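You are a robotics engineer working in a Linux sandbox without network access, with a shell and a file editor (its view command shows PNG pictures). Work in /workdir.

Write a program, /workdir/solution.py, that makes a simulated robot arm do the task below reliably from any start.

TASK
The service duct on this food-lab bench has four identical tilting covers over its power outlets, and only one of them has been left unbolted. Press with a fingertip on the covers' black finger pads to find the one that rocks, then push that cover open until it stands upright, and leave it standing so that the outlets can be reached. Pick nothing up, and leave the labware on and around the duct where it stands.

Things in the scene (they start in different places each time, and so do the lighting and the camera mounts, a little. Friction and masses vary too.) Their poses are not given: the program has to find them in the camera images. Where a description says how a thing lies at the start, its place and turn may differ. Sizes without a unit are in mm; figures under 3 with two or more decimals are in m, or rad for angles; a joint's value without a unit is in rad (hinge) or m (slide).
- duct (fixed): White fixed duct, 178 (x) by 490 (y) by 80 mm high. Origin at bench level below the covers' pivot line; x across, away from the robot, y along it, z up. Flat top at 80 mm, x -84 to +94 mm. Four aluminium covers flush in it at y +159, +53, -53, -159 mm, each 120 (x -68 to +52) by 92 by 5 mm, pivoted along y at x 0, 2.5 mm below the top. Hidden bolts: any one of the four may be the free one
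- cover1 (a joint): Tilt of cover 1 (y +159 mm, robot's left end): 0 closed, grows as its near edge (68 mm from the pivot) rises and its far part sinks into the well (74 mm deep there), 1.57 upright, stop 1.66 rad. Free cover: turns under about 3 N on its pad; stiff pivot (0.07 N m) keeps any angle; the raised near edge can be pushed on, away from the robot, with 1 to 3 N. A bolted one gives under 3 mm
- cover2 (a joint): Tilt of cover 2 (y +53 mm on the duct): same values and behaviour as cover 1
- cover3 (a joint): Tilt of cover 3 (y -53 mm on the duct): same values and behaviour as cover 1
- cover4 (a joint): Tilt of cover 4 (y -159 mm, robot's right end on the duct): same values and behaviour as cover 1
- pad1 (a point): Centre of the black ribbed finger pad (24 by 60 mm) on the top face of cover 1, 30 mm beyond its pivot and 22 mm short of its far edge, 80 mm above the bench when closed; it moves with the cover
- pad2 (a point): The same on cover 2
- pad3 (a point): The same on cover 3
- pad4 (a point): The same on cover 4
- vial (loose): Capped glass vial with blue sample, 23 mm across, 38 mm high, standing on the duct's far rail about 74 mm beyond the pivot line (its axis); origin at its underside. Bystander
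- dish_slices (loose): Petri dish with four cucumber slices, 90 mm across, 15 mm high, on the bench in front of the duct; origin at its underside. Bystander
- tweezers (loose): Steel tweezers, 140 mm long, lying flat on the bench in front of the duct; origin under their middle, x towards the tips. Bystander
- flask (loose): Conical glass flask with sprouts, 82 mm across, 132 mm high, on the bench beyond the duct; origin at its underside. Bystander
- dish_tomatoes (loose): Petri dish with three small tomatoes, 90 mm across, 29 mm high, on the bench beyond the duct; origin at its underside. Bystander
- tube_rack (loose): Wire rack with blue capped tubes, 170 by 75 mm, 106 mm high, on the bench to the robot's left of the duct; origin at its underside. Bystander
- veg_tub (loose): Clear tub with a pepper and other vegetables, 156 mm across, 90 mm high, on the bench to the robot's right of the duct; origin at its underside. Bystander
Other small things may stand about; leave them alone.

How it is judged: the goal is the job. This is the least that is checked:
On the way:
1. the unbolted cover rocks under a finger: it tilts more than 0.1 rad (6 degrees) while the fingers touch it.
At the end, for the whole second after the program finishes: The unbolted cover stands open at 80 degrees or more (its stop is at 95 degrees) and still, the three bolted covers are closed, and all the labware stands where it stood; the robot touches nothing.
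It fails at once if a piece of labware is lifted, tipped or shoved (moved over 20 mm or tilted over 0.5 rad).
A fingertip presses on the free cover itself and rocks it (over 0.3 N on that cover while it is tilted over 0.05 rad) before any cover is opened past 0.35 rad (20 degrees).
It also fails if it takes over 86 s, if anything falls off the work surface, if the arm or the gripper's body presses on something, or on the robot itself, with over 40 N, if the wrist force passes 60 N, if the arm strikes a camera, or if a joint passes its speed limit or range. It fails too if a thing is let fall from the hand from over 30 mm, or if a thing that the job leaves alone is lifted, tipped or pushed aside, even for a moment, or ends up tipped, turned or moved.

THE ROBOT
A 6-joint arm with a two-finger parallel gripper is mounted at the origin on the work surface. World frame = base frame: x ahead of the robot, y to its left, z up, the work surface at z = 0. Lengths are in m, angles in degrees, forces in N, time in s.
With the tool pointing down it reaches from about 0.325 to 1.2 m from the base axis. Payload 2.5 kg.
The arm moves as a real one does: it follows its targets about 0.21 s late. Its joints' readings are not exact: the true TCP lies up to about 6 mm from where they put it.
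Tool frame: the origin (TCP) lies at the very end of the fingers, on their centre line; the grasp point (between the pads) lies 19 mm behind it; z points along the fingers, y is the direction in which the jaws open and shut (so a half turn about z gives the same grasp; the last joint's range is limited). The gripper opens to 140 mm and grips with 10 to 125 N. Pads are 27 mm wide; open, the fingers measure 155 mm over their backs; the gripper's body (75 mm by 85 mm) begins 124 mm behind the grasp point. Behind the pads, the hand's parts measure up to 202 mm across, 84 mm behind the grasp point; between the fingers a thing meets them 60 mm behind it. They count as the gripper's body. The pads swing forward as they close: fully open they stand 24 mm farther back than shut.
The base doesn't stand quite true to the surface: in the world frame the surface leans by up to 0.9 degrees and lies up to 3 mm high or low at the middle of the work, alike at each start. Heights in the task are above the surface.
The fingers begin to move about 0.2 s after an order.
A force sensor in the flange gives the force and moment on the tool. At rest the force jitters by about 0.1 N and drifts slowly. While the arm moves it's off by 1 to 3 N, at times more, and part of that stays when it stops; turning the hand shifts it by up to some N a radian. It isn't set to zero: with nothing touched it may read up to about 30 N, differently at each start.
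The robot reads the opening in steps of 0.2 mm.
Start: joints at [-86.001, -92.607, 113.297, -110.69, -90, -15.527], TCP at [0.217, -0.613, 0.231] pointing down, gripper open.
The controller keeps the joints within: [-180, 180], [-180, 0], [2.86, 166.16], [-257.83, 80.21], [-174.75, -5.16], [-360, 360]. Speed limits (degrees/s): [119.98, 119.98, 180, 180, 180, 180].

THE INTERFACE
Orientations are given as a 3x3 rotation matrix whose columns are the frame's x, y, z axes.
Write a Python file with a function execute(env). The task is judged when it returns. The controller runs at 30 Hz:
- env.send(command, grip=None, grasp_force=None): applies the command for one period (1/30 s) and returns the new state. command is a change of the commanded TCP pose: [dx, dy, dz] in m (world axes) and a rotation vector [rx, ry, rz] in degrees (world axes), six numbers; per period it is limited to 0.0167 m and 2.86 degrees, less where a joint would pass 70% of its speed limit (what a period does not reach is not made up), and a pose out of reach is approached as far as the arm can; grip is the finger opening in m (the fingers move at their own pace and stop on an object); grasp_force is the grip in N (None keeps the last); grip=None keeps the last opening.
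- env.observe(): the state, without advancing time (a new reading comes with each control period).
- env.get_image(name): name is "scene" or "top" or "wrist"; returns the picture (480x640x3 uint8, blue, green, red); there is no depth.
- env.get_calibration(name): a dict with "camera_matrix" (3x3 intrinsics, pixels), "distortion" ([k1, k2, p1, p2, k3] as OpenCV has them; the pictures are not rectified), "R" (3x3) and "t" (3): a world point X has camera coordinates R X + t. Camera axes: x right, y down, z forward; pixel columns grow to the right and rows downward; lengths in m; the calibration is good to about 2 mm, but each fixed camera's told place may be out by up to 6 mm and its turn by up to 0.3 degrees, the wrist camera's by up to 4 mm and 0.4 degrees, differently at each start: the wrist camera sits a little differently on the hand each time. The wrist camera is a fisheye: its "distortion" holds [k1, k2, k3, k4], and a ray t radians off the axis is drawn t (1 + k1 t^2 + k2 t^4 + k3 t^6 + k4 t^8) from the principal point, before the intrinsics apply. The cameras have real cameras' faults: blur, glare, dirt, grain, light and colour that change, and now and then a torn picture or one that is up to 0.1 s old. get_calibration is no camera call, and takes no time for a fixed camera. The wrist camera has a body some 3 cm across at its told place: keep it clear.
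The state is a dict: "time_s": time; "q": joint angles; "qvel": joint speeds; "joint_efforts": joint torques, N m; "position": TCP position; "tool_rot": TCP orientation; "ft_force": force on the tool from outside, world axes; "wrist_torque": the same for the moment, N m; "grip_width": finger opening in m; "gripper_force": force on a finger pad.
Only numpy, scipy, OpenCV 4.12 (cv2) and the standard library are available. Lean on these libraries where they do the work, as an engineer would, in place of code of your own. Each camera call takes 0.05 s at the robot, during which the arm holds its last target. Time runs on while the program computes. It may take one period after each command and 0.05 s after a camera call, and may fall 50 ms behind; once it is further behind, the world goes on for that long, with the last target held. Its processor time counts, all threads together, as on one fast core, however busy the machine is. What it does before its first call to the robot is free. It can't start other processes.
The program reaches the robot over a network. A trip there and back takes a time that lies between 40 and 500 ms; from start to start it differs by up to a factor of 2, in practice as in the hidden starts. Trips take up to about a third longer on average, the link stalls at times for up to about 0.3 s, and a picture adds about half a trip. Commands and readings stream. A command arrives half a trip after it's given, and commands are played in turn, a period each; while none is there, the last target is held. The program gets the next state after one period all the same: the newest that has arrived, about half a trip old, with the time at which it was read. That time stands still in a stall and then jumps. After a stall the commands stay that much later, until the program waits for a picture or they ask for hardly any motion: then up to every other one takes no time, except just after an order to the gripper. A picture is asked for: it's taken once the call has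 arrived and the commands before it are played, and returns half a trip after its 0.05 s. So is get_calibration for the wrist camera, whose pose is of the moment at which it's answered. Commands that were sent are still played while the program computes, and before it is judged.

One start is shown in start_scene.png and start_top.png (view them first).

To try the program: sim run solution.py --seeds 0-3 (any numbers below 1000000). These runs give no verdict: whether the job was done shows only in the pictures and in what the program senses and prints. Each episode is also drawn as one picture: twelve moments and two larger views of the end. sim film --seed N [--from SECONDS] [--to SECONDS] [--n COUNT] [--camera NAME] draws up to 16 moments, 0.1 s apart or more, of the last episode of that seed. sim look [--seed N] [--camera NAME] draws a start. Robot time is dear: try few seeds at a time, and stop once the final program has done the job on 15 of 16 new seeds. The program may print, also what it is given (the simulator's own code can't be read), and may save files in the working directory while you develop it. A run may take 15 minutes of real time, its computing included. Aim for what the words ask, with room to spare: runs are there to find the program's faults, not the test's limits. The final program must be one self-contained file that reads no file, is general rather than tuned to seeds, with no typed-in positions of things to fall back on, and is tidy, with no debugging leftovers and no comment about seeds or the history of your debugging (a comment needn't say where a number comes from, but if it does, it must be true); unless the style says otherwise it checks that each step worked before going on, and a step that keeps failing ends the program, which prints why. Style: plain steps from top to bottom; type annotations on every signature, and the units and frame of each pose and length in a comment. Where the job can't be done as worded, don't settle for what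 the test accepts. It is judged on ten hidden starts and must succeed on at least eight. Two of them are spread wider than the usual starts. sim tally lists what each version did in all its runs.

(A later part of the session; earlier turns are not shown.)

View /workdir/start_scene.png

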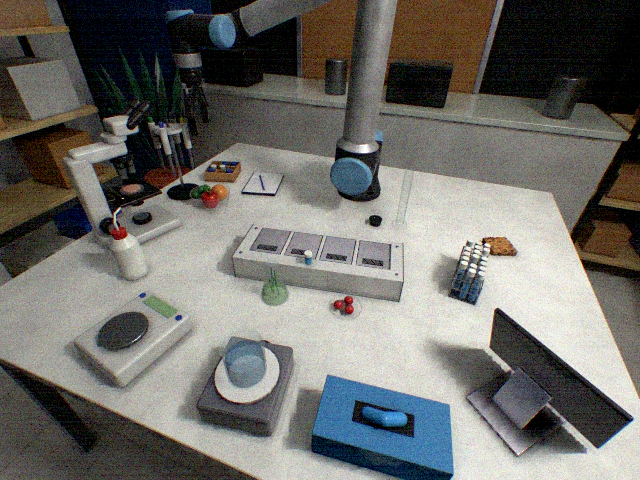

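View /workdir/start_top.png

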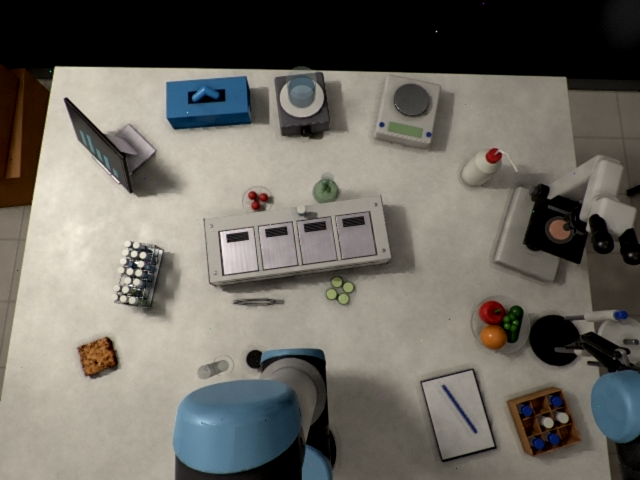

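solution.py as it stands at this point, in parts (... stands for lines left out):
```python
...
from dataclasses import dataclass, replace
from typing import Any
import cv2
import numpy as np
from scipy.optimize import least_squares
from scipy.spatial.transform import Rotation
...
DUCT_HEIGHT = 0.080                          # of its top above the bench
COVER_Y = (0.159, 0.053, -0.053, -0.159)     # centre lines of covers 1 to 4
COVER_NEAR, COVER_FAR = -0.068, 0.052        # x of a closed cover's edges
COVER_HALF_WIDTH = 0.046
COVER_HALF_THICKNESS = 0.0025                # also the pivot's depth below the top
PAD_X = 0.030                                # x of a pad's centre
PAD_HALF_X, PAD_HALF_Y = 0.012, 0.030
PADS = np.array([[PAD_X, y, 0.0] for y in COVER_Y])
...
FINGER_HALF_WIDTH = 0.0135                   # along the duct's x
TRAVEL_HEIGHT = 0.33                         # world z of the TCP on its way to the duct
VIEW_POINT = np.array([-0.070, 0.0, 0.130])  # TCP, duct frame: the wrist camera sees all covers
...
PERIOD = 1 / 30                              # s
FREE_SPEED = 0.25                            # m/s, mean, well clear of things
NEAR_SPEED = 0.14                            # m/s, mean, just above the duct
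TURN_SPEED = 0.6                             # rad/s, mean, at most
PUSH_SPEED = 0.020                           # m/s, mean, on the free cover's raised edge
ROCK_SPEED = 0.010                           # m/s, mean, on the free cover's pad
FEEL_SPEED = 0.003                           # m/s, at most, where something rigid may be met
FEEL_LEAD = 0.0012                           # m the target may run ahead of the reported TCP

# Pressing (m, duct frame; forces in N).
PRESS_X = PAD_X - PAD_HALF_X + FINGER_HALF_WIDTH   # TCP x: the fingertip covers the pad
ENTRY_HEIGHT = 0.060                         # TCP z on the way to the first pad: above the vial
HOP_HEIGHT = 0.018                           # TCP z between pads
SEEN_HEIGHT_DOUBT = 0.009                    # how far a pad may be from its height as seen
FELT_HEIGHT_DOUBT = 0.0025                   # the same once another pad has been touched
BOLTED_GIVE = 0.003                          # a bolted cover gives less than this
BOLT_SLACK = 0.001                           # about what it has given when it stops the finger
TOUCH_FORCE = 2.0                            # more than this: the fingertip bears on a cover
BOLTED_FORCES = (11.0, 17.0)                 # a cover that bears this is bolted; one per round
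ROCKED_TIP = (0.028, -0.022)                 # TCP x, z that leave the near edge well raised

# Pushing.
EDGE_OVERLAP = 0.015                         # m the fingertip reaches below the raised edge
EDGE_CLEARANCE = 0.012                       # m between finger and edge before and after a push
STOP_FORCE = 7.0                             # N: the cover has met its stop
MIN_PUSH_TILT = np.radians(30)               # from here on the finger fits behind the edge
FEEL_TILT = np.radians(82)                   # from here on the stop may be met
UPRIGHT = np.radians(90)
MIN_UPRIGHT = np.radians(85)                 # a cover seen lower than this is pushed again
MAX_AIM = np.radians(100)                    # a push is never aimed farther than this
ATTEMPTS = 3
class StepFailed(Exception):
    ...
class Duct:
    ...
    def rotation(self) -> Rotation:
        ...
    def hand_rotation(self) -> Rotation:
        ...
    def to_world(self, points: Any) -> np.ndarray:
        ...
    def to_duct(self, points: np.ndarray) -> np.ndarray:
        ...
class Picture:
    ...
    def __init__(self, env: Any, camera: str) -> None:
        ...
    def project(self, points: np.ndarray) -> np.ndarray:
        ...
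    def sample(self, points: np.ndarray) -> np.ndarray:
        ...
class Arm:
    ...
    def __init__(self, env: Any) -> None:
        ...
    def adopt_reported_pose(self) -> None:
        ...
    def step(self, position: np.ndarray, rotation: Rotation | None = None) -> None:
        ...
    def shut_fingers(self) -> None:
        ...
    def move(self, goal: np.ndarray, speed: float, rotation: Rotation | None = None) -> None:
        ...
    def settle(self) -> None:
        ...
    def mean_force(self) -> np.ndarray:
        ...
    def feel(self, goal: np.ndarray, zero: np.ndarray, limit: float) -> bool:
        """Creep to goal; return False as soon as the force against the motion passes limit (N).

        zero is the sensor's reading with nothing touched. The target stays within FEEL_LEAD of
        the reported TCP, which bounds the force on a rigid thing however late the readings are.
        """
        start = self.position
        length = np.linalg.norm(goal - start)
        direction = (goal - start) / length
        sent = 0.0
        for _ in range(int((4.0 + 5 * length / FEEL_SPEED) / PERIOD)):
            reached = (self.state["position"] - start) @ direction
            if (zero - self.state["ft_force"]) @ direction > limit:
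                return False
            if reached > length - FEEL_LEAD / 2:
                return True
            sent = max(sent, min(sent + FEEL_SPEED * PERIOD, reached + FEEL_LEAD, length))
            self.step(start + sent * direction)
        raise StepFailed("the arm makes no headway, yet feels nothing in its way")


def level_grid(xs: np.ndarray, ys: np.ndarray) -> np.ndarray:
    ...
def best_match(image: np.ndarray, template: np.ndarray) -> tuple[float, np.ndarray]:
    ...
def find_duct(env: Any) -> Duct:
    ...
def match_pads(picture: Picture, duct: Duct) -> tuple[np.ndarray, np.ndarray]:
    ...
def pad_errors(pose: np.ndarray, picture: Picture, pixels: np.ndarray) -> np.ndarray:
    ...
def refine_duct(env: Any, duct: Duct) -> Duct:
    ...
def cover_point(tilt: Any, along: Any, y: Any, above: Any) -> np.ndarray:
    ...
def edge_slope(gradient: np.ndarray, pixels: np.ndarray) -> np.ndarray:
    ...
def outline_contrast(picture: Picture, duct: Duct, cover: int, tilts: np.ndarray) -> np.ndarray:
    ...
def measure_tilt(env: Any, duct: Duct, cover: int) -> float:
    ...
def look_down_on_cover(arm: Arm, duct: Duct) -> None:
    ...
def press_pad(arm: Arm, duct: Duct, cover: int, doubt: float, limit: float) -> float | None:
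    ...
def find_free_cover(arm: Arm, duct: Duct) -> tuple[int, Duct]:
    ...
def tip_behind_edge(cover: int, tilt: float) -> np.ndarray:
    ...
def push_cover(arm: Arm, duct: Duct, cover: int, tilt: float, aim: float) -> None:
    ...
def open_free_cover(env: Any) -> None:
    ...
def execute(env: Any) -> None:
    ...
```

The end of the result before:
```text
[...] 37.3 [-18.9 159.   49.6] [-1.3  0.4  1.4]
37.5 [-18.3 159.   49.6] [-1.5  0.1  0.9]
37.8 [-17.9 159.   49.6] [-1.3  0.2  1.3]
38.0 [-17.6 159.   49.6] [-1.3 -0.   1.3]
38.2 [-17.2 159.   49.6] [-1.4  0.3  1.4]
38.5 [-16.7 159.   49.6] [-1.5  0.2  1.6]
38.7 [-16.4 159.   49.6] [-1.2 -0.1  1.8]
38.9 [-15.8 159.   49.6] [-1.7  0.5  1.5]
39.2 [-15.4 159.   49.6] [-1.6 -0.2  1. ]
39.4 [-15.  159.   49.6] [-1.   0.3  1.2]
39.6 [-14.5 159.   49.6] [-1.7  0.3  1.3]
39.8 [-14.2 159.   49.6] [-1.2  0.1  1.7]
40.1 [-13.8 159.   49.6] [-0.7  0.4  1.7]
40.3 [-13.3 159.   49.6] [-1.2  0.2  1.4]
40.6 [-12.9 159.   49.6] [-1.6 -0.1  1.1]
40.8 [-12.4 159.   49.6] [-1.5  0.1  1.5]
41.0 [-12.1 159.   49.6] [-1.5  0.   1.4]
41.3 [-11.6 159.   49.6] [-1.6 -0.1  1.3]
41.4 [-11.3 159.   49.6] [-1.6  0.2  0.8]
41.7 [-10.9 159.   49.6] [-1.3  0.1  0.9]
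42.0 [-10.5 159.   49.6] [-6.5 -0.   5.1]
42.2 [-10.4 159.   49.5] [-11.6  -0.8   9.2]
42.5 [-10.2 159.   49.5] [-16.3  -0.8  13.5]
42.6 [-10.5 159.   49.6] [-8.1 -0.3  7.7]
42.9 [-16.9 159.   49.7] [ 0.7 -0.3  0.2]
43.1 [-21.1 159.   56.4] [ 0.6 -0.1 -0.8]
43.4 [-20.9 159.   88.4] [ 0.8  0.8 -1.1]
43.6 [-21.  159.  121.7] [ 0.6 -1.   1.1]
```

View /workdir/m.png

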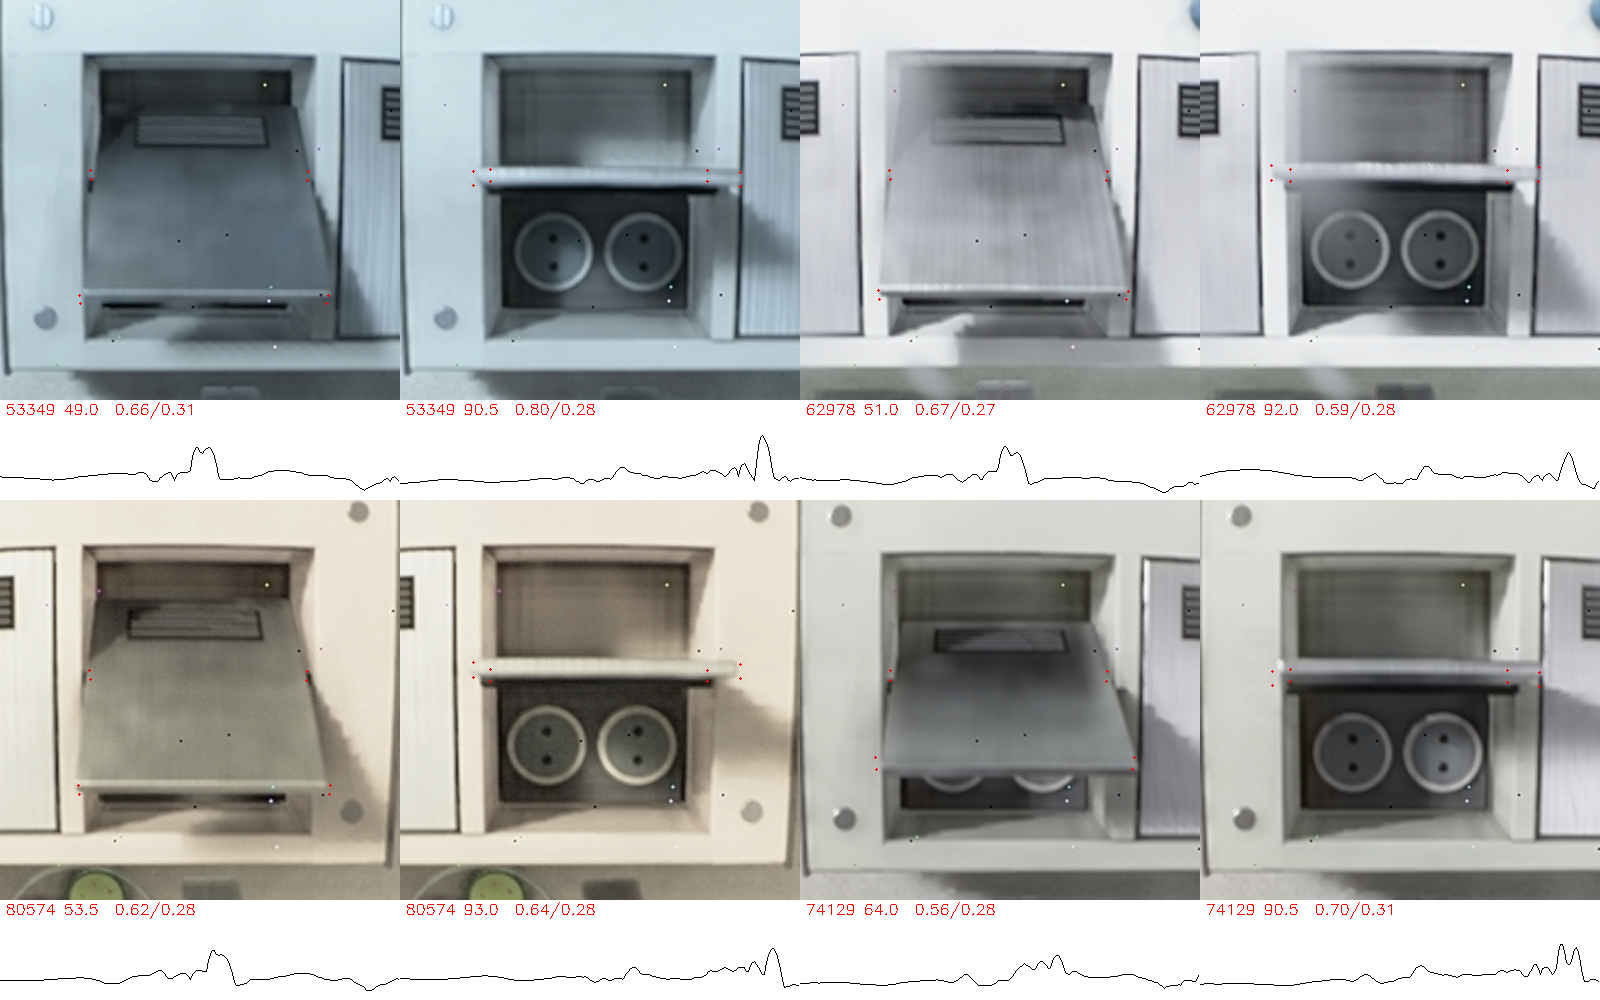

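```bash
cd /workdir; python3 - <<'E'
s=open('solution.py').read()
def rep(a,b):
    global s
    assert s.count(a)==1,(s.count(a),a); s=s.replace(a,b)
rep("FEEL_LEAD = 0.0012 ","FEEL_LEAD = 0.0010 ")
rep("if reached > length - FEEL_LEAD / 2:","if sent >= length:")
rep("(4.0 + 5 * length / FEEL_SPEED)","(4.0 + 6 * length / FEEL_SPEED)")
rep("BOLTED_FORCES = (11.0, 17.0)","BOLTED_FORCES = (11.0, 15.0)")
open('solution.py','w').write(s)
E
cat solution.py; sim run solution.py --seeds 2000-2003
```

```text
"""Find the unbolted cover of the service duct by touch and push it upright.

Lengths are in m, angles in rad, forces in N and times in s, unless a comment says otherwise.
World frame: the robot's base frame.
Duct frame: origin on the duct's top, above the middle of the covers' pivot line;
x across the duct away from the robot, y along it, z up.
The shut fingers point down and serve as one fingertip, their flat side facing along the duct's x.
"""
from dataclasses import dataclass, replace
from typing import Any

import cv2
import numpy as np
from scipy.optimize import least_squares
from scipy.spatial.transform import Rotation

# The duct (m, duct frame).
DUCT_HEIGHT = 0.080                          # of its top above the bench
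COVER_Y = (0.159, 0.053, -0.053, -0.159)     # centre lines of covers 1 to 4
COVER_NEAR, COVER_FAR = -0.068, 0.052        # x of a closed cover's edges
COVER_HALF_WIDTH = 0.046
COVER_HALF_THICKNESS = 0.0025                # also the pivot's depth below the top
PAD_X = 0.030                                # x of a pad's centre
PAD_HALF_X, PAD_HALF_Y = 0.012, 0.030
PADS = np.array([[PAD_X, y, 0.0] for y in COVER_Y])

# The hand (m).
FINGER_HALF_WIDTH = 0.0135                   # along the duct's x
TRAVEL_HEIGHT = 0.33                         # world z of the TCP on its way to the duct
VIEW_POINT = np.array([-0.070, 0.0, 0.130])  # TCP, duct frame: the wrist camera sees all covers

# Motion.
PERIOD = 1 / 30                              # s
FREE_SPEED = 0.25                            # m/s, mean, well clear of things
NEAR_SPEED = 0.14                            # m/s, mean, just above the duct
TURN_SPEED = 0.6                             # rad/s, mean, at most
PUSH_SPEED = 0.020                           # m/s, mean, on the free cover's raised edge
ROCK_SPEED = 0.010                           # m/s, mean, on the free cover's pad
FEEL_SPEED = 0.003                           # m/s, at most, where something rigid may be met
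FEEL_LEAD = 0.0010                           # m the target may run ahead of the reported TCP

# Pressing (m, duct frame; forces in N).
PRESS_X = PAD_X - PAD_HALF_X + FINGER_HALF_WIDTH   # TCP x: the fingertip covers the pad
ENTRY_HEIGHT = 0.060                         # TCP z on the way to the first pad: above the vial
HOP_HEIGHT = 0.018                           # TCP z between pads
SEEN_HEIGHT_DOUBT = 0.009                    # how far a pad may be from its height as seen
FELT_HEIGHT_DOUBT = 0.0025                   # the same once another pad has been touched
BOLTED_GIVE = 0.003                          # a bolted cover gives less than this
BOLT_SLACK = 0.001                           # about what it has given when it stops the finger
TOUCH_FORCE = 2.0                            # more than this: the fingertip bears on a cover
BOLTED_FORCES = (11.0, 15.0)                 # a cover that bears this is bolted; one per round
ROCKED_TIP = (0.028, -0.022)                 # TCP x, z that leave the near edge well raised

# Pushing.
EDGE_OVERLAP = 0.015                         # m the fingertip reaches below the raised edge
EDGE_CLEARANCE = 0.012                       # m between finger and edge before and after a push
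STOP_FORCE = 7.0                             # N: the cover has met its stop
MIN_PUSH_TILT = np.radians(30)               # from here on the finger fits behind the edge
FEEL_TILT = np.radians(82)                   # from here on the stop may be met
UPRIGHT = np.radians(90)
MIN_UPRIGHT = np.radians(85)                 # a cover seen lower than this is pushed again
MAX_AIM = np.radians(100)                    # a push is never aimed farther than this

ATTEMPTS = 3


class StepFailed(Exception):
    """A step did not work; the message says why."""


@dataclass(frozen=True)
class Duct:
    """Pose of the duct frame in the world frame."""

    origin: np.ndarray   # m
    yaw: float           # rad about z
    roll: float = 0.0    # rad about the duct's x: the bench's lean

    def rotation(self) -> Rotation:
        return Rotation.from_euler("ZX", [self.yaw, self.roll])

    def hand_rotation(self) -> Rotation:
        """The tool pointing down, square to the duct, with its camera on the far side."""
        return Rotation.from_euler("ZX", [self.yaw, np.pi])

    def to_world(self, points: Any) -> np.ndarray:
        """Points (..., 3) from the duct frame to the world frame, m."""
        return np.asarray(points) @ self.rotation().as_matrix().T + self.origin

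    def to_duct(self, points: np.ndarray) -> np.ndarray:
        """Points (..., 3) from the world frame to the duct frame, m."""
        return (points - self.origin) @ self.rotation().as_matrix()


class Picture:
    """A grey picture with the calibration that belongs to it."""

    def __init__(self, env: Any, camera: str) -> None:
        self.grey = cv2.cvtColor(env.get_image(camera), cv2.COLOR_BGR2GRAY).astype(np.float32)
        self.calibration = env.get_calibration(camera)
        self.lens = cv2.fisheye if camera == "wrist" else cv2

    def project(self, points: np.ndarray) -> np.ndarray:
        """Pixels (..., 2) of points (..., 3) in the world frame, m."""
        cal = self.calibration
        in_camera = points.reshape(1, -1, 3) @ cal["R"].T + cal["t"]
        pixels = self.lens.projectPoints(in_camera, np.zeros(3), np.zeros(3),
                                         cal["camera_matrix"], cal["distortion"])[0]
        return pixels.reshape(*points.shape[:-1], 2)

    def sample(self, points: np.ndarray) -> np.ndarray:
        """Brightness (rows, columns) at points (rows, columns, 3) in the world frame, m."""
        return cv2.remap(self.grey, self.project(points).astype(np.float32), None, cv2.INTER_LINEAR)


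class Arm:
    """Streams TCP targets (world frame, m) and keeps track of the one last commanded."""

    def __init__(self, env: Any) -> None:
        self.env = env
        self.state = env.observe()
        self.adopt_reported_pose()

    def adopt_reported_pose(self) -> None:
        self.position = np.array(self.state["position"])
        self.rotation = Rotation.from_matrix(self.state["tool_rot"])

    def step(self, position: np.ndarray, rotation: Rotation | None = None) -> None:
        """Command one period."""
        rotation = self.rotation if rotation is None else rotation
        turn = (rotation * self.rotation.inv()).as_rotvec(degrees=True)
        self.state = self.env.send(np.concatenate([position - self.position, turn]))
        self.position, self.rotation = position, rotation

    def shut_fingers(self) -> None:
        self.state = self.env.send(np.zeros(6), grip=0.0)

    def move(self, goal: np.ndarray, speed: float, rotation: Rotation | None = None) -> None:
        """Command a smooth straight move at a mean speed (m/s), without waiting for the arm."""
        start, start_rotation = self.position, self.rotation
        turn = np.zeros(3) if rotation is None else (rotation * start_rotation.inv()).as_rotvec()
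        duration = max(np.linalg.norm(goal - start) / speed, np.linalg.norm(turn) / TURN_SPEED, 0.4)
        for phase in np.linspace(0, np.pi, int(duration / PERIOD) + 2)[1:]:
            share = (1 - np.cos(phase)) / 2
            self.step(start + share * (goal - start), Rotation.from_rotvec(share * turn) * start_rotation)

    def settle(self) -> None:
        """Wait until the arm reports that it stands at its target."""
        goal, rotation = self.position, self.rotation
        for _ in range(ATTEMPTS):
            for _ in range(int(2.5 / PERIOD)):
                self.step(goal)
                if np.linalg.norm(self.state["position"] - goal) < 0.0006:
                    return
            self.adopt_reported_pose()   # the controller cut a command short: make it up
            self.move(goal, NEAR_SPEED, rotation)
        raise StepFailed(f"the arm does not reach {np.round(goal, 3)}")

    def mean_force(self) -> np.ndarray:
        """The force on the tool (world axes, N), averaged over a short stand."""
        readings = []
        for _ in range(6):
            self.step(self.position)
            readings.append(self.state["ft_force"])
        return np.mean(readings, axis=0)

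    def feel(self, goal: np.ndarray, zero: np.ndarray, limit: float) -> bool:
        """Creep to goal; return False as soon as the force against the motion passes limit (N).

        zero is the sensor's reading with nothing touched. The target stays within FEEL_LEAD of
        the reported TCP, which bounds the force on a rigid thing however late the readings are.
        """
        start = self.position
        length = np.linalg.norm(goal - start)
        direction = (goal - start) / length
        sent = 0.0
        for _ in range(int((4.0 + 6 * length / FEEL_SPEED) / PERIOD)):
            reached = (self.state["position"] - start) @ direction
            if (zero - self.state["ft_force"]) @ direction > limit:
                return False
            if sent >= length:
                return True
            sent = max(sent, min(sent + FEEL_SPEED * PERIOD, reached + FEEL_LEAD, length))
            self.step(start + sent * direction)
        raise StepFailed("the arm makes no headway, yet feels nothing in its way")


def level_grid(xs: np.ndarray, ys: np.ndarray) -> np.ndarray:
    """Points (len(xs), len(ys), 3) in the plane z = 0, m."""
    x, y = np.meshgrid(xs, ys, indexing="ij")
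    return np.stack([x, y, np.zeros_like(x)], axis=-1)


def best_match(image: np.ndarray, template: np.ndarray) -> tuple[float, np.ndarray]:
    """The best correlation, and the (row, column) of the template's centre there."""
    textured = image.copy()
    textured[::2, ::2] += 0.02 * image.max()   # a blank, overexposed patch would correlate with anything
    scores = cv2.matchTemplate(textured, template.astype(np.float32), cv2.TM_CCOEFF_NORMED)
    _, score, _, (column, row) = cv2.minMaxLoc(scores)
    return score, np.array([row, column]) + np.array(template.shape) // 2


def find_duct(env: Any) -> Duct:
    """Match the dark pads and the gaps around the covers in the top camera's picture."""
    cell = 0.003   # m
    x, y, _ = np.moveaxis(level_grid(np.arange(-25, 26) * cell, np.arange(-72, 73) * cell), -1, 0)   # duct frame
    y = np.min([abs(y - centre) for centre in COVER_Y], axis=0)
    outside = np.max([COVER_NEAR - x, x - COVER_FAR, y - COVER_HALF_WIDTH], axis=0)
    template = ((abs(x - PAD_X) < PAD_HALF_X) & (y < PAD_HALF_Y)) + 0.5 * (abs(outside - 0.001) < 0.002)

    middle = np.array([0.6, 0.0, DUCT_HEIGHT])   # world frame, m: of the area searched, 1.2 m square
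    steps = np.arange(-200, 201)
    area = level_grid(steps * cell, steps * cell)
    for _ in range(ATTEMPTS):
        plan = Picture(env, "top").sample(middle + area) + 5
        darkness = 1 - plan / cv2.morphologyEx(plan, cv2.MORPH_CLOSE, np.ones((13, 13), np.uint8))
        best_score, best = 0.0, None
        for degrees in range(-80, 81, 2):
            turn = cv2.getRotationMatrix2D((int(steps[-1]), int(steps[-1])), -degrees, 1.0)
            score, (row, column) = best_match(cv2.warpAffine(darkness, turn, darkness.shape), template)
            if score > best_score:
                yaw = np.radians(degrees)
                best_score, best = score, Duct(Duct(middle, yaw).to_world(area[row, column]), yaw)
        if best_score > 0.55:
            return best
    raise StepFailed(f"the top camera does not show the duct (best match {best_score:.2f})")


def match_pads(picture: Picture, duct: Duct) -> tuple[np.ndarray, np.ndarray]:
    """Look for each pad near its expected place; return the correlations and the centres' pixels."""
    cell = 0.0005   # m
    searched = level_grid(np.arange(-84, 85) * cell, np.arange(-130, 131) * cell)   # from a pad's centre
    window = level_grid(np.arange(-34, 35) * cell, np.arange(-70, 71) * cell)
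    template = np.any(abs(window[..., :2]) > (PAD_HALF_X, PAD_HALF_Y), axis=-1)
    scores, pixels = [], []
    for pad in PADS:
        points = duct.to_world(pad + searched)
        score, (row, column) = best_match(picture.sample(points), template)
        scores.append(score)
        pixels.append(picture.project(points[row, column]))
    return np.array(scores), np.array(pixels)


def pad_errors(pose: np.ndarray, picture: Picture, pixels: np.ndarray) -> np.ndarray:
    """Pixel errors of the pads for a duct pose: x, y, z (world frame, m), yaw, roll (rad)."""
    return (picture.project(Duct(pose[:3], *pose[3:]).to_world(PADS)) - pixels).ravel()


def refine_duct(env: Any, duct: Duct) -> Duct:
    """Fit the duct's pose to the four pads in the wrist camera's picture."""
    for _ in range(ATTEMPTS):
        picture, fitted = Picture(env, "wrist"), duct
        for _ in range(2):
            scores, pixels = match_pads(picture, fitted)
            fit = least_squares(pad_errors, [*fitted.origin, fitted.yaw, fitted.roll], args=(picture, pixels))
            fitted = Duct(fit.x[:3], *fit.x[3:])
        plausible = abs(fitted.origin[2] - DUCT_HEIGHT) < 0.02 and abs(fitted.roll) < np.radians(2.5)
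        if scores.min() > 0.55 and abs(fit.fun).max() < 1.5 and plausible:
            return fitted
    raise StepFailed(f"the wrist camera does not show the four pads (matches {np.round(scores, 2)})")


def cover_point(tilt: Any, along: Any, y: Any, above: Any) -> np.ndarray:
    """Duct-frame place (..., 3) of a point of a tilted cover, m.

    along and above are its x and z from the pivot when the cover is closed.
    """
    x = along * np.cos(tilt) + above * np.sin(tilt)
    z = above * np.cos(tilt) - along * np.sin(tilt) - COVER_HALF_THICKNESS
    return np.stack(np.broadcast_arrays(x, y, z), axis=-1)


def edge_slope(gradient: np.ndarray, pixels: np.ndarray) -> np.ndarray:
    """Brightness slope across curves of pixels (curves, points, 2); positive if darker on their left."""
    tangent = np.gradient(pixels, axis=1)
    rightward = tangent[..., ::-1] * (-1, 1) / np.linalg.norm(tangent, axis=-1, keepdims=True)
    return (cv2.remap(gradient, pixels.astype(np.float32), None, cv2.INTER_LINEAR) * rightward).sum(axis=-1)


def outline_contrast(picture: Picture, duct: Duct, cover: int, tilts: np.ndarray) -> np.ndarray:
    """For each tilt (rad), how well the outline of the cover's raised part lies on edges in the picture."""
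    smooth = cv2.GaussianBlur(np.log(cv2.medianBlur(picture.grey, 3) + 10), (0, 0), 0.8)
    gradient = cv2.merge([cv2.Scharr(smooth, -1, 1, 0), cv2.Scharr(smooth, -1, 0, 1)]) / 32
    tilts, y = tilts[:, None], COVER_Y[cover]
    across = y + np.linspace(-COVER_HALF_WIDTH, COVER_HALF_WIDTH, 60)
    along = np.linspace(COVER_NEAR, 0, 60)
    outline = [cover_point(tilts, COVER_NEAR, across, -COVER_HALF_THICKNESS),
               cover_point(tilts, COVER_NEAR, across, COVER_HALF_THICKNESS),
               cover_point(tilts, along, y - COVER_HALF_WIDTH, COVER_HALF_THICKNESS),
               cover_point(tilts, along, y + COVER_HALF_WIDTH, COVER_HALF_THICKNESS)]
    lower, *others = [edge_slope(gradient, picture.project(duct.to_world(edge))) for edge in outline]
    # The near edge's lower corner stands against the dark well; the others may show either way.
    return np.sqrt(lower.clip(0)).mean(axis=1) + 0.5 * np.sqrt(np.abs(others)).mean(axis=2).sum(axis=0)


def measure_tilt(env: Any, duct: Duct, cover: int) -> float:
    """Tilt (rad) of a raised cover, seen by the wrist camera from above."""
    tilts = np.arange(MIN_PUSH_TILT, MAX_AIM, np.radians(0.5))
    for _ in range(ATTEMPTS):
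        picture = Picture(env, "wrist")
        contrast = outline_contrast(picture, duct, cover, tilts)
        scores, pixels = match_pads(picture, duct)
        pad_shift = np.linalg.norm(pixels[cover] - picture.project(duct.to_world(PADS[cover])))   # pixels
        pad_lies_flat = scores[cover] > 0.7 and pad_shift < 4
        if contrast.max() > 1.4 * np.median(contrast) and not pad_lies_flat:
            return float(tilts[contrast.argmax()])
    raise StepFailed(f"the wrist camera does not show cover {cover + 1} raised")


def look_down_on_cover(arm: Arm, duct: Duct) -> None:
    """Rise straight up, then draw back until the wrist camera is above the cover just touched."""
    x, y, _ = duct.to_duct(arm.position)
    arm.move(duct.to_world([x, y, VIEW_POINT[2]]), NEAR_SPEED)
    arm.move(duct.to_world(VIEW_POINT + [0, y, 0]), FREE_SPEED)
    arm.settle()


def press_pad(arm: Arm, duct: Duct, cover: int, doubt: float, limit: float) -> float | None:
    """Press a pad that lies within doubt (m) of duct-frame z = 0.

    A cover that bears limit (N) is bolted: return the z (duct frame, m) at which it stopped the
    fingertip. One that yields is rocked well open: return None.
    """
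    y = COVER_Y[cover]
    above = duct.to_world([PRESS_X, y, HOP_HEIGHT])
    rocked = duct.to_world([ROCKED_TIP[0], y, ROCKED_TIP[1]])
    arm.move(above, NEAR_SPEED)
    arm.move(duct.to_world([PRESS_X, y, doubt]), NEAR_SPEED)
    arm.settle()
    zero = arm.mean_force()
    if arm.feel(duct.to_world([PRESS_X, y, -doubt - BOLTED_GIVE]), zero, limit):
        if (arm.mean_force() - zero)[2] > TOUCH_FORCE:   # it is turning under the fingertip
            arm.move(rocked, ROCK_SPEED)
            arm.settle()
            return None
        if arm.feel(rocked, zero, limit):
            return None
    stopped_at = duct.to_duct(arm.state["position"])[2]
    arm.move(above, NEAR_SPEED)
    return stopped_at


def find_free_cover(arm: Arm, duct: Duct) -> tuple[int, Duct]:
    """Press the pads in turn; return the cover that rocked, and the duct at its height as felt."""
    for limit in BOLTED_FORCES:
        doubt = SEEN_HEIGHT_DOUBT
        for cover in range(len(COVER_Y)):
            stopped_at = press_pad(arm, duct, cover, doubt, limit)
            if stopped_at is None:
                return cover, duct
            print(f"cover {cover + 1} does not rock under {limit:.0f} N")
            duct = replace(duct, origin=duct.to_world([0, 0, stopped_at + BOLT_SLACK]))
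            doubt = FELT_HEIGHT_DOUBT
    raise StepFailed("none of the covers rocks")


def tip_behind_edge(cover: int, tilt: float) -> np.ndarray:
    """TCP (duct frame, m) at which the finger's flat side touches the raised edge at tilt (rad)."""
    edge = cover_point(tilt, COVER_NEAR, COVER_Y[cover], -COVER_HALF_THICKNESS)
    return edge - [FINGER_HALF_WIDTH, 0, EDGE_OVERLAP]


def push_cover(arm: Arm, duct: Duct, cover: int, tilt: float, aim: float) -> None:
    """Get behind the raised edge, carry it along its arc from tilt to aim (rad), and back off."""
    back = np.array([-EDGE_CLEARANCE, 0, 0])   # duct frame, m
    touch = tip_behind_edge(cover, min(tilt, FEEL_TILT))
    arm.move(duct.to_world([*(touch + back)[:2], VIEW_POINT[2]]), FREE_SPEED)
    arm.move(duct.to_world(touch + back), NEAR_SPEED)
    arm.settle()
    zero = arm.mean_force()
    arm.move(duct.to_world(touch), PUSH_SPEED)
    for angle in np.arange(tilt, FEEL_TILT, PUSH_SPEED * PERIOD / abs(COVER_NEAR)):
        arm.step(duct.to_world(tip_behind_edge(cover, angle)))
    if not arm.feel(duct.to_world(tip_behind_edge(cover, aim)), zero, STOP_FORCE):
        print(f"cover {cover + 1} has met its stop")
    arm.move(duct.to_world(duct.to_duct(arm.position) + back), NEAR_SPEED)


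def open_free_cover(env: Any) -> None:
    """The whole job, step by step."""
    # 1. Find the duct from above.
    duct = find_duct(env)

    # 2. Shut the fingers, carry the hand over the duct and locate the pads from close by.
    arm = Arm(env)
    arm.shut_fingers()
    arm.move(np.array([*arm.position[:2], TRAVEL_HEIGHT]), NEAR_SPEED)
    view = duct.to_world(VIEW_POINT)
    arm.move(np.array([*view[:2], TRAVEL_HEIGHT]), FREE_SPEED, duct.hand_rotation())
    arm.move(view, FREE_SPEED)
    arm.settle()
    if arm.state["grip_width"] > 0.005:
        raise StepFailed("the fingers do not shut")
    duct = refine_duct(env, duct)

    # 3. Press the pads until one rocks, and see that its near edge has come up.
    arm.move(duct.to_world([PAD_X, COVER_Y[0], ENTRY_HEIGHT]), FREE_SPEED, duct.hand_rotation())
    cover, felt_duct = find_free_cover(arm, duct)
    look_down_on_cover(arm, duct)
    tilt = measure_tilt(env, duct, cover)
    print(f"cover {cover + 1} rocked to {np.degrees(tilt):.0f} degrees")

    # 4. Push it upright, and look whether it stands.
    aim = UPRIGHT
    for _ in range(ATTEMPTS):
        push_cover(arm, felt_duct, cover, tilt, aim)
        look_down_on_cover(arm, duct)
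        tilt = measure_tilt(env, duct, cover)
        print(f"cover {cover + 1} stands at {np.degrees(tilt):.0f} degrees")
        if tilt >= MIN_UPRIGHT:
            return
        aim = min(aim + UPRIGHT - tilt, MAX_AIM)
    raise StepFailed(f"cover {cover + 1} does not come upright")


def execute(env: Any) -> None:
    try:
        open_free_cover(env)
    except StepFailed as failure:
        print(f"Stopped: {failure}")
seed 2000: ran (44.61 s, 0.34 s of it while the program computed)
  peaks (forces smoothed over 0.04 s; joint_speed as a share of its limit): {'wrist_N': 26.27, 'joint_speed': 0.42}
  printed:
    cover 1 does not rock under 11 N
    cover 2 does not rock under 11 N
    cover 3 rocked to 58 degrees
    cover 3 stands at 90 degrees
seed 2001: ran (46.54 s, 0.4 s of it while the program computed)
  peaks (forces smoothed over 0.04 s; joint_speed as a share of its limit): {'wrist_N': 28.35, 'joint_speed': 0.31}
  printed:
    cover 1 does not rock under 11 N
    cover 2 rocked to 62 degrees
    cover 2 stands at 87 degrees
seed 2002: ran (45.54 s, 0.41 s of it while the program computed)
  peaks (forces smoothed over 0.04 s; joint_speed as a share of its limit): {'wrist_N': 31.35, 'joint_speed': 0.45}
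  printed:
    cover 1 does not rock under 11 N
    cover 2 does not rock under 11 N
    cover 3 rocked to 58 degrees
    cover 3 stands at 91 degrees
seed 2003: ran (46.73 s, 0.5 s of it while the program computed)
  peaks (forces smoothed over 0.04 s; joint_speed as a share of its limit): {'wrist_N': 30.08, 'joint_speed': 0.39}
  printed:
    cover 1 does not rock under 11 N
    cover 2 does not rock under 11 N
    cover 3 rocked to 65 degrees
    cover 3 stands at 89 degrees
seed 2000 drawn, picture: /workdir/pics/film_18_2000.png
seed 2001 drawn, picture: /workdir/pics/film_18_2001.png
seed 2002 drawn, picture: /workdir/pics/film_18_2002.png
seed 2003 drawn, picture: /workdir/pics/film_18_2003.png
4 run
```

```bash
cd /workdir; for r in 2004-2007 2008-2011 2012-2015; do sim run solution.py --seeds $r | grep -v -e drawn -e printed -e "does not rock under 11"; done
python3 - <<'E'
import cv2,glob,numpy as np
T=[]
for s in range(2000,2016):
    im=cv2.imread(sorted(glob.glob(f'pics/film_*_{s}.png'))[-1])[675:1000,:600].copy()
    cv2.putText(im,str(s),(5,310),0,.8,(0,0,255),2); T.append(cv2.resize(im,(500,271),interpolation=cv2.INTER_AREA))
cv2.imwrite('m.png',np.vstack([np.hstack(T[i:i+4]) for i in range(0,16,4)]))
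E
sim film --seed 2002 --from 10 --to 45 --n 16 --camera wrist
```

View /workdir/m.png

```text
seed 2004: ran (50.15 s, 0.39 s of it while the program computed)
  peaks (forces smoothed over 0.04 s; joint_speed as a share of its limit): {'wrist_N': 28.98, 'joint_speed': 0.36}
    cover 4 rocked to 55 degrees
    cover 4 stands at 91 degrees
seed 2005: ran (46.13 s, 0.38 s of it while the program computed)
  peaks (forces smoothed over 0.04 s; joint_speed as a share of its limit): {'wrist_N': 25.22, 'joint_speed': 0.37}
    cover 3 rocked to 55 degrees
    cover 3 stands at 91 degrees
seed 2006: ran (55.98 s, 0.42 s of it while the program computed)
  peaks (forces smoothed over 0.04 s; joint_speed as a share of its limit): {'wrist_N': 28.92, 'joint_speed': 0.36}
    cover 3 rocked to 63 degrees
    cover 3 stands at 88 degrees
seed 2007: ran (62.68 s, 0.33 s of it while the program computed)
  peaks (forces smoothed over 0.04 s; joint_speed as a share of its limit): {'wrist_N': 26.65, 'joint_speed': 0.42}
    cover 4 rocked to 64 degrees
    cover 4 stands at 88 degrees
4 run
seed 2008: ran (52.49 s, 0.38 s of it while the program computed)
  peaks (forces smoothed over 0.04 s; joint_speed as a share of its limit): {'wrist_N': 19.99, 'joint_speed': 0.4}
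    cover 2 rocked to 66 degrees
    cover 2 stands at 86 degrees
seed 2009: ran (56.02 s, 0.36 s of it while the program computed)
  peaks (forces smoothed over 0.04 s; joint_speed as a share of its limit): {'wrist_N': 6.97, 'joint_speed': 0.37}
    cover 1 rocked to 72 degrees
    cover 1 stands at 86 degrees
seed 2010: ran (48.73 s, 0.53 s of it while the program computed)
  peaks (forces smoothed over 0.04 s; joint_speed as a share of its limit): {'wrist_N': 6.44, 'joint_speed': 0.39}
    cover 1 rocked to 69 degrees
    cover 1 stands at 88 degrees
seed 2011: ran (43.3 s, 0.31 s of it while the program computed)
  peaks (forces smoothed over 0.04 s; joint_speed as a share of its limit): {'wrist_N': 6.0, 'joint_speed': 0.37}
    cover 1 rocked to 58 degrees
    cover 1 stands at 91 degrees
4 run
seed 2012: ran (67.16 s, 0.4 s of it while the program computed)
  peaks (forces smoothed over 0.04 s; joint_speed as a share of its limit): {'wrist_N': 25.3, 'joint_speed': 0.32}
    cover 4 rocked to 63 degrees
    cover 4 stands at 88 degrees
seed 2013: ran (44.48 s, 0.33 s of it while the program computed)
  peaks (forces smoothed over 0.04 s; joint_speed as a share of its limit): {'wrist_N': 27.53, 'joint_speed': 0.33}
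    cover 3 rocked to 54 degrees
    cover 3 stands at 92 degrees
seed 2014: ran (47.96 s, 0.31 s of it while the program computed)
  peaks (forces smoothed over 0.04 s; joint_speed as a share of its limit): {'wrist_N': 5.8, 'joint_speed': 0.46}
    cover 1 rocked to 66 degrees
    cover 1 stands at 90 degrees
seed 2015: ran (62.87 s, 0.33 s of it while the program computed)
  peaks (forces smoothed over 0.04 s; joint_speed as a share of its limit): {'wrist_N': 32.78, 'joint_speed': 0.4}
    cover 4 rocked to 67 degrees
    cover 4 stands at 88 degrees
4 run
picture: /workdir/pics/part_0_2002.png
```

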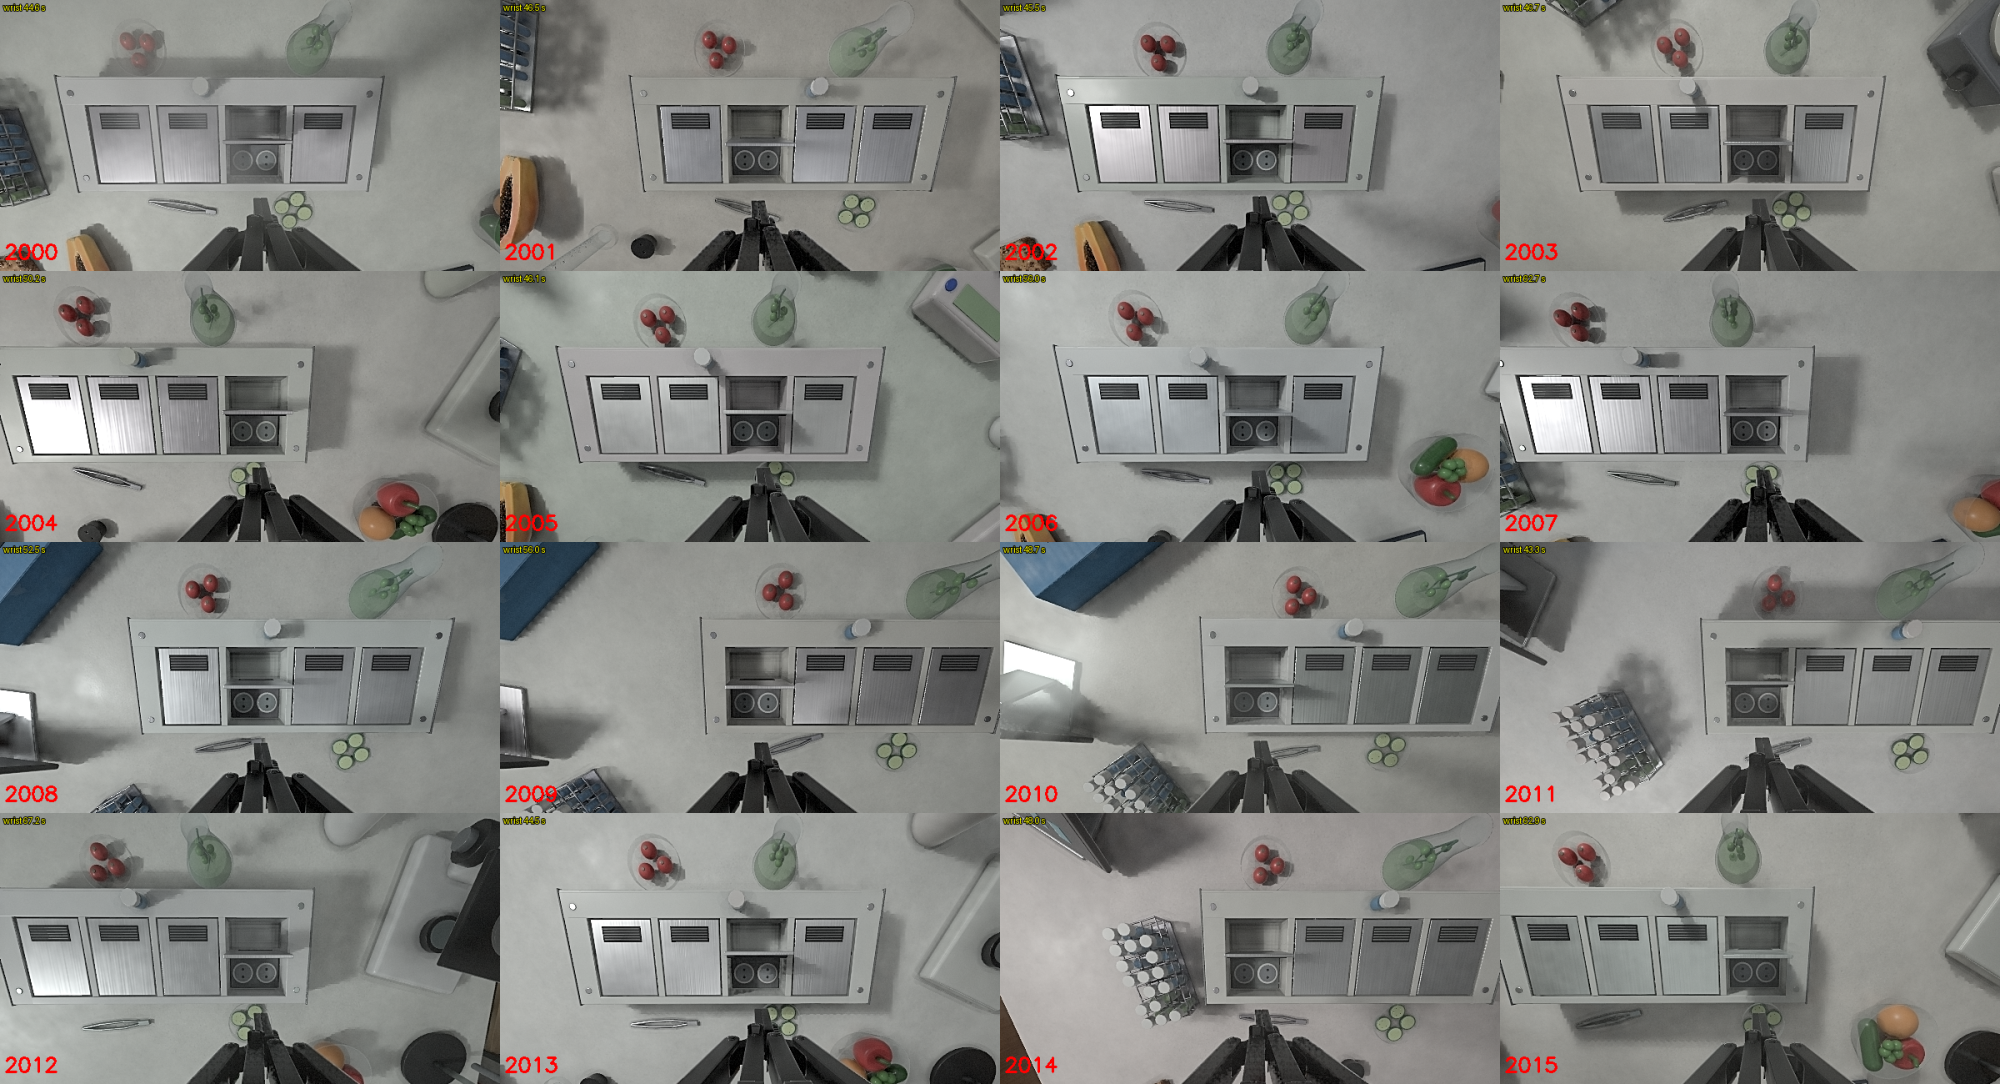

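```bash
cd /workdir; i=0; for s in 2002 2008 2014 2015; do p=$(sim film --seed $s --from 0 --to 70 --n 2 --camera scene | awk '/picture/{print $NF}'); cp $p d/fl_$s.png; done; python3 -c "
import cv2,numpy as np
I=[cv2.imread(f'd/fl_{s}.png') for s in (2002,2008,2014,2015)]; print([i.shape for i in I]); cv2.imwrite('m.png',np.vstack(I))"; sim tally
```

View /workdir/m.png

View /workdir/pics/part_0_2002.png

```text
[(450, 1200, 3), (450, 1200, 3), (450, 1200, 3), (450, 1200, 3)]
version 1, probe0.py: 1 runs, on seeds 4; peak wrist force 0 N, highest fall 0 mm, largest shift of a thing to be left alone 0 mm
version 2, probe1.py: 1 runs, on seeds 4; peak wrist force 60 N, highest fall 0 mm, largest shift of a thing to be left alone 0 mm
version 3, probe1.py: 1 runs, on seeds 4; peak wrist force 27 N, highest fall 0 mm, largest shift of a thing to be left alone 0 mm
version 4, dev.py: 3 runs, on seeds 0-2; peak wrist force 27 N, highest fall 0 mm, largest shift of a thing to be left alone 0 mm
version 5, dev.py: 4 runs, on seeds 5-8; peak wrist force 29 N, highest fall 0 mm, largest shift of a thing to be left alone 0 mm
version 6, dev.py: 3 runs, on seeds 109,116,134; peak wrist force 35 N, highest fall 0 mm, largest shift of a thing to be left alone 0 mm
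version 7, dev2.py: 1 runs, on seeds 103; peak wrist force 22 N, highest fall 0 mm, largest shift of a thing to be left alone 0 mm
version 8, solution.py as it stands: 16 runs, on seeds 2000-2015; peak wrist force 33 N, highest fall 0 mm, largest shift of a thing to be left alone 0 mm
```

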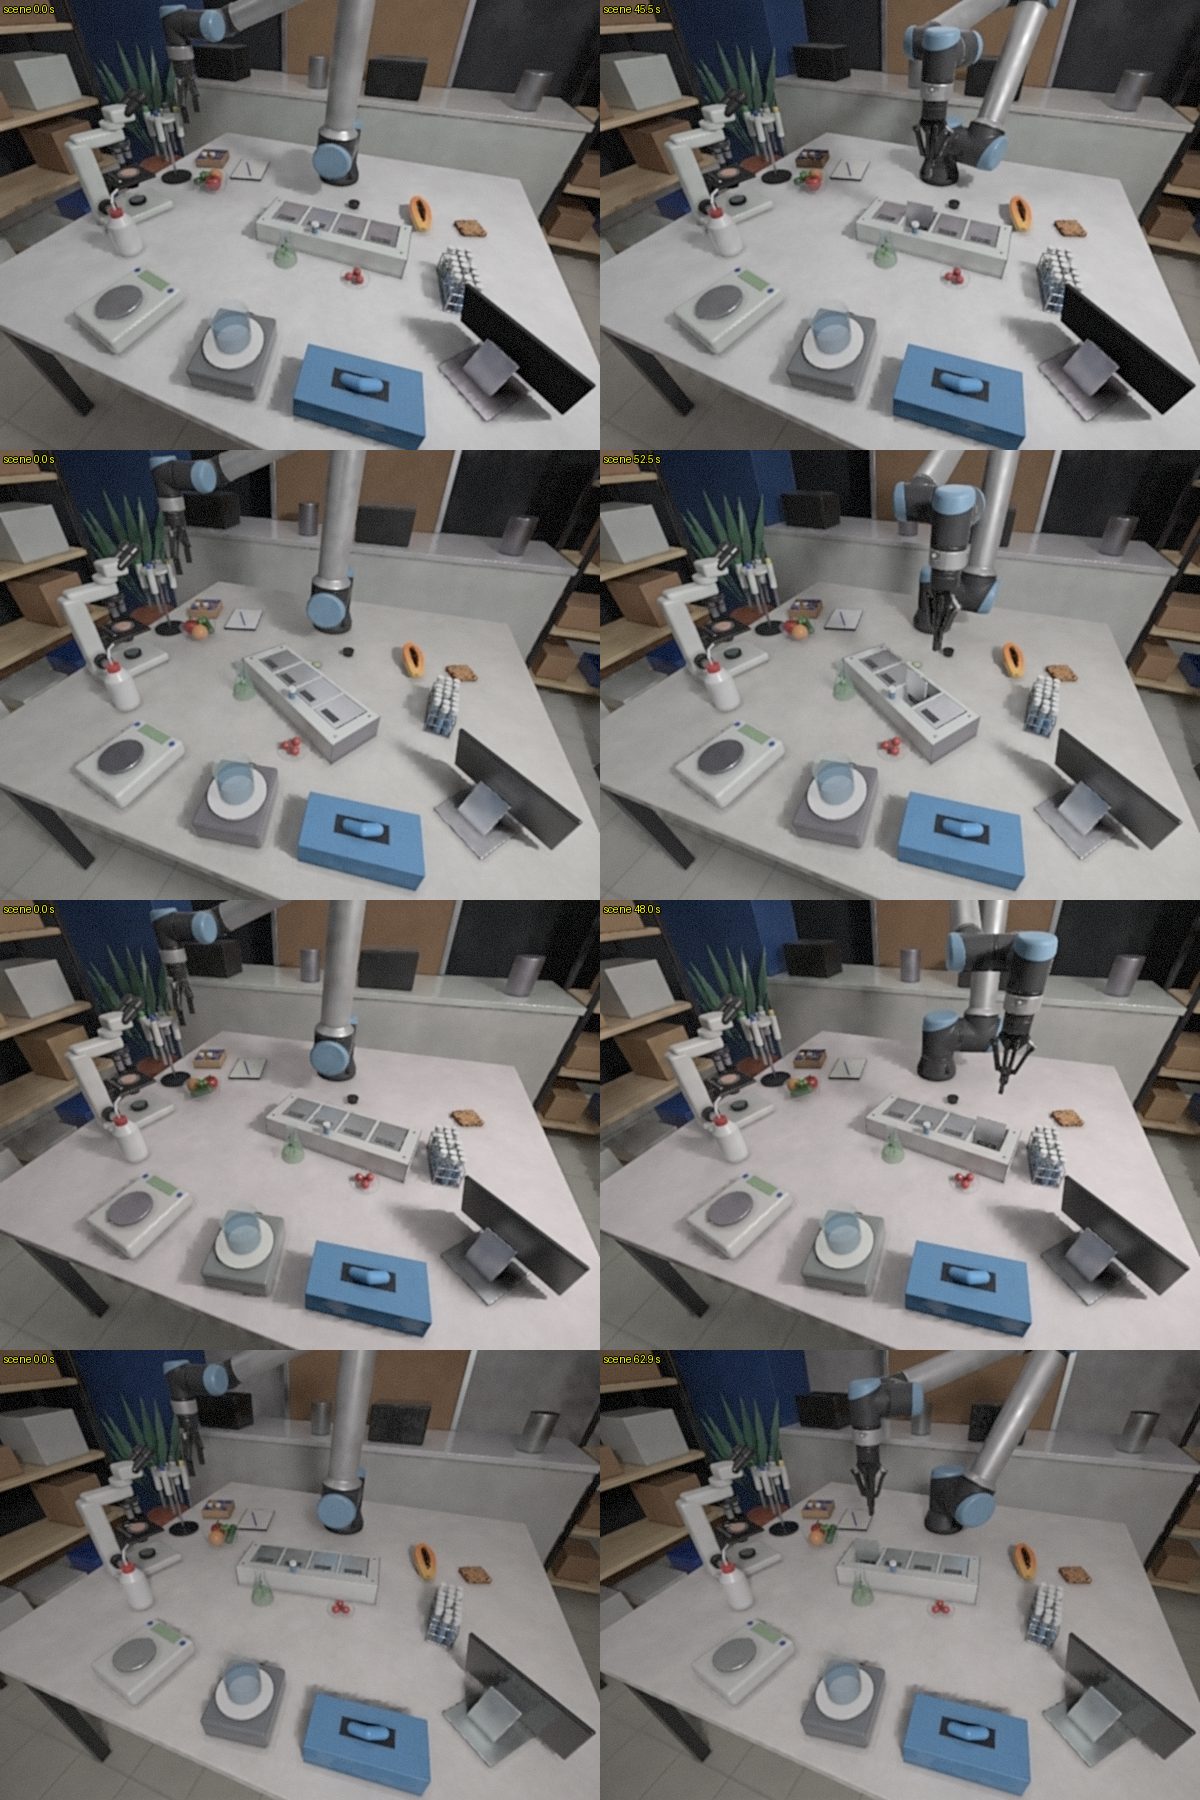

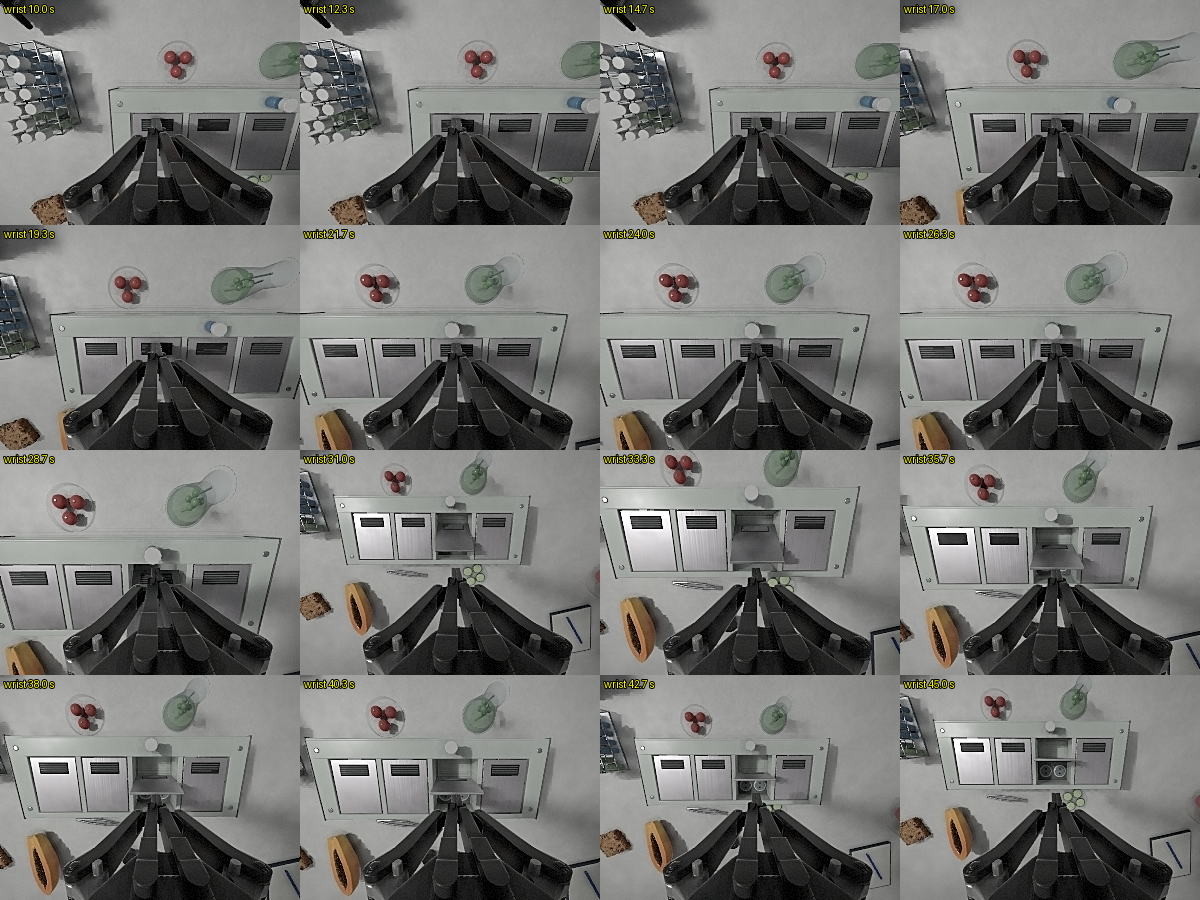

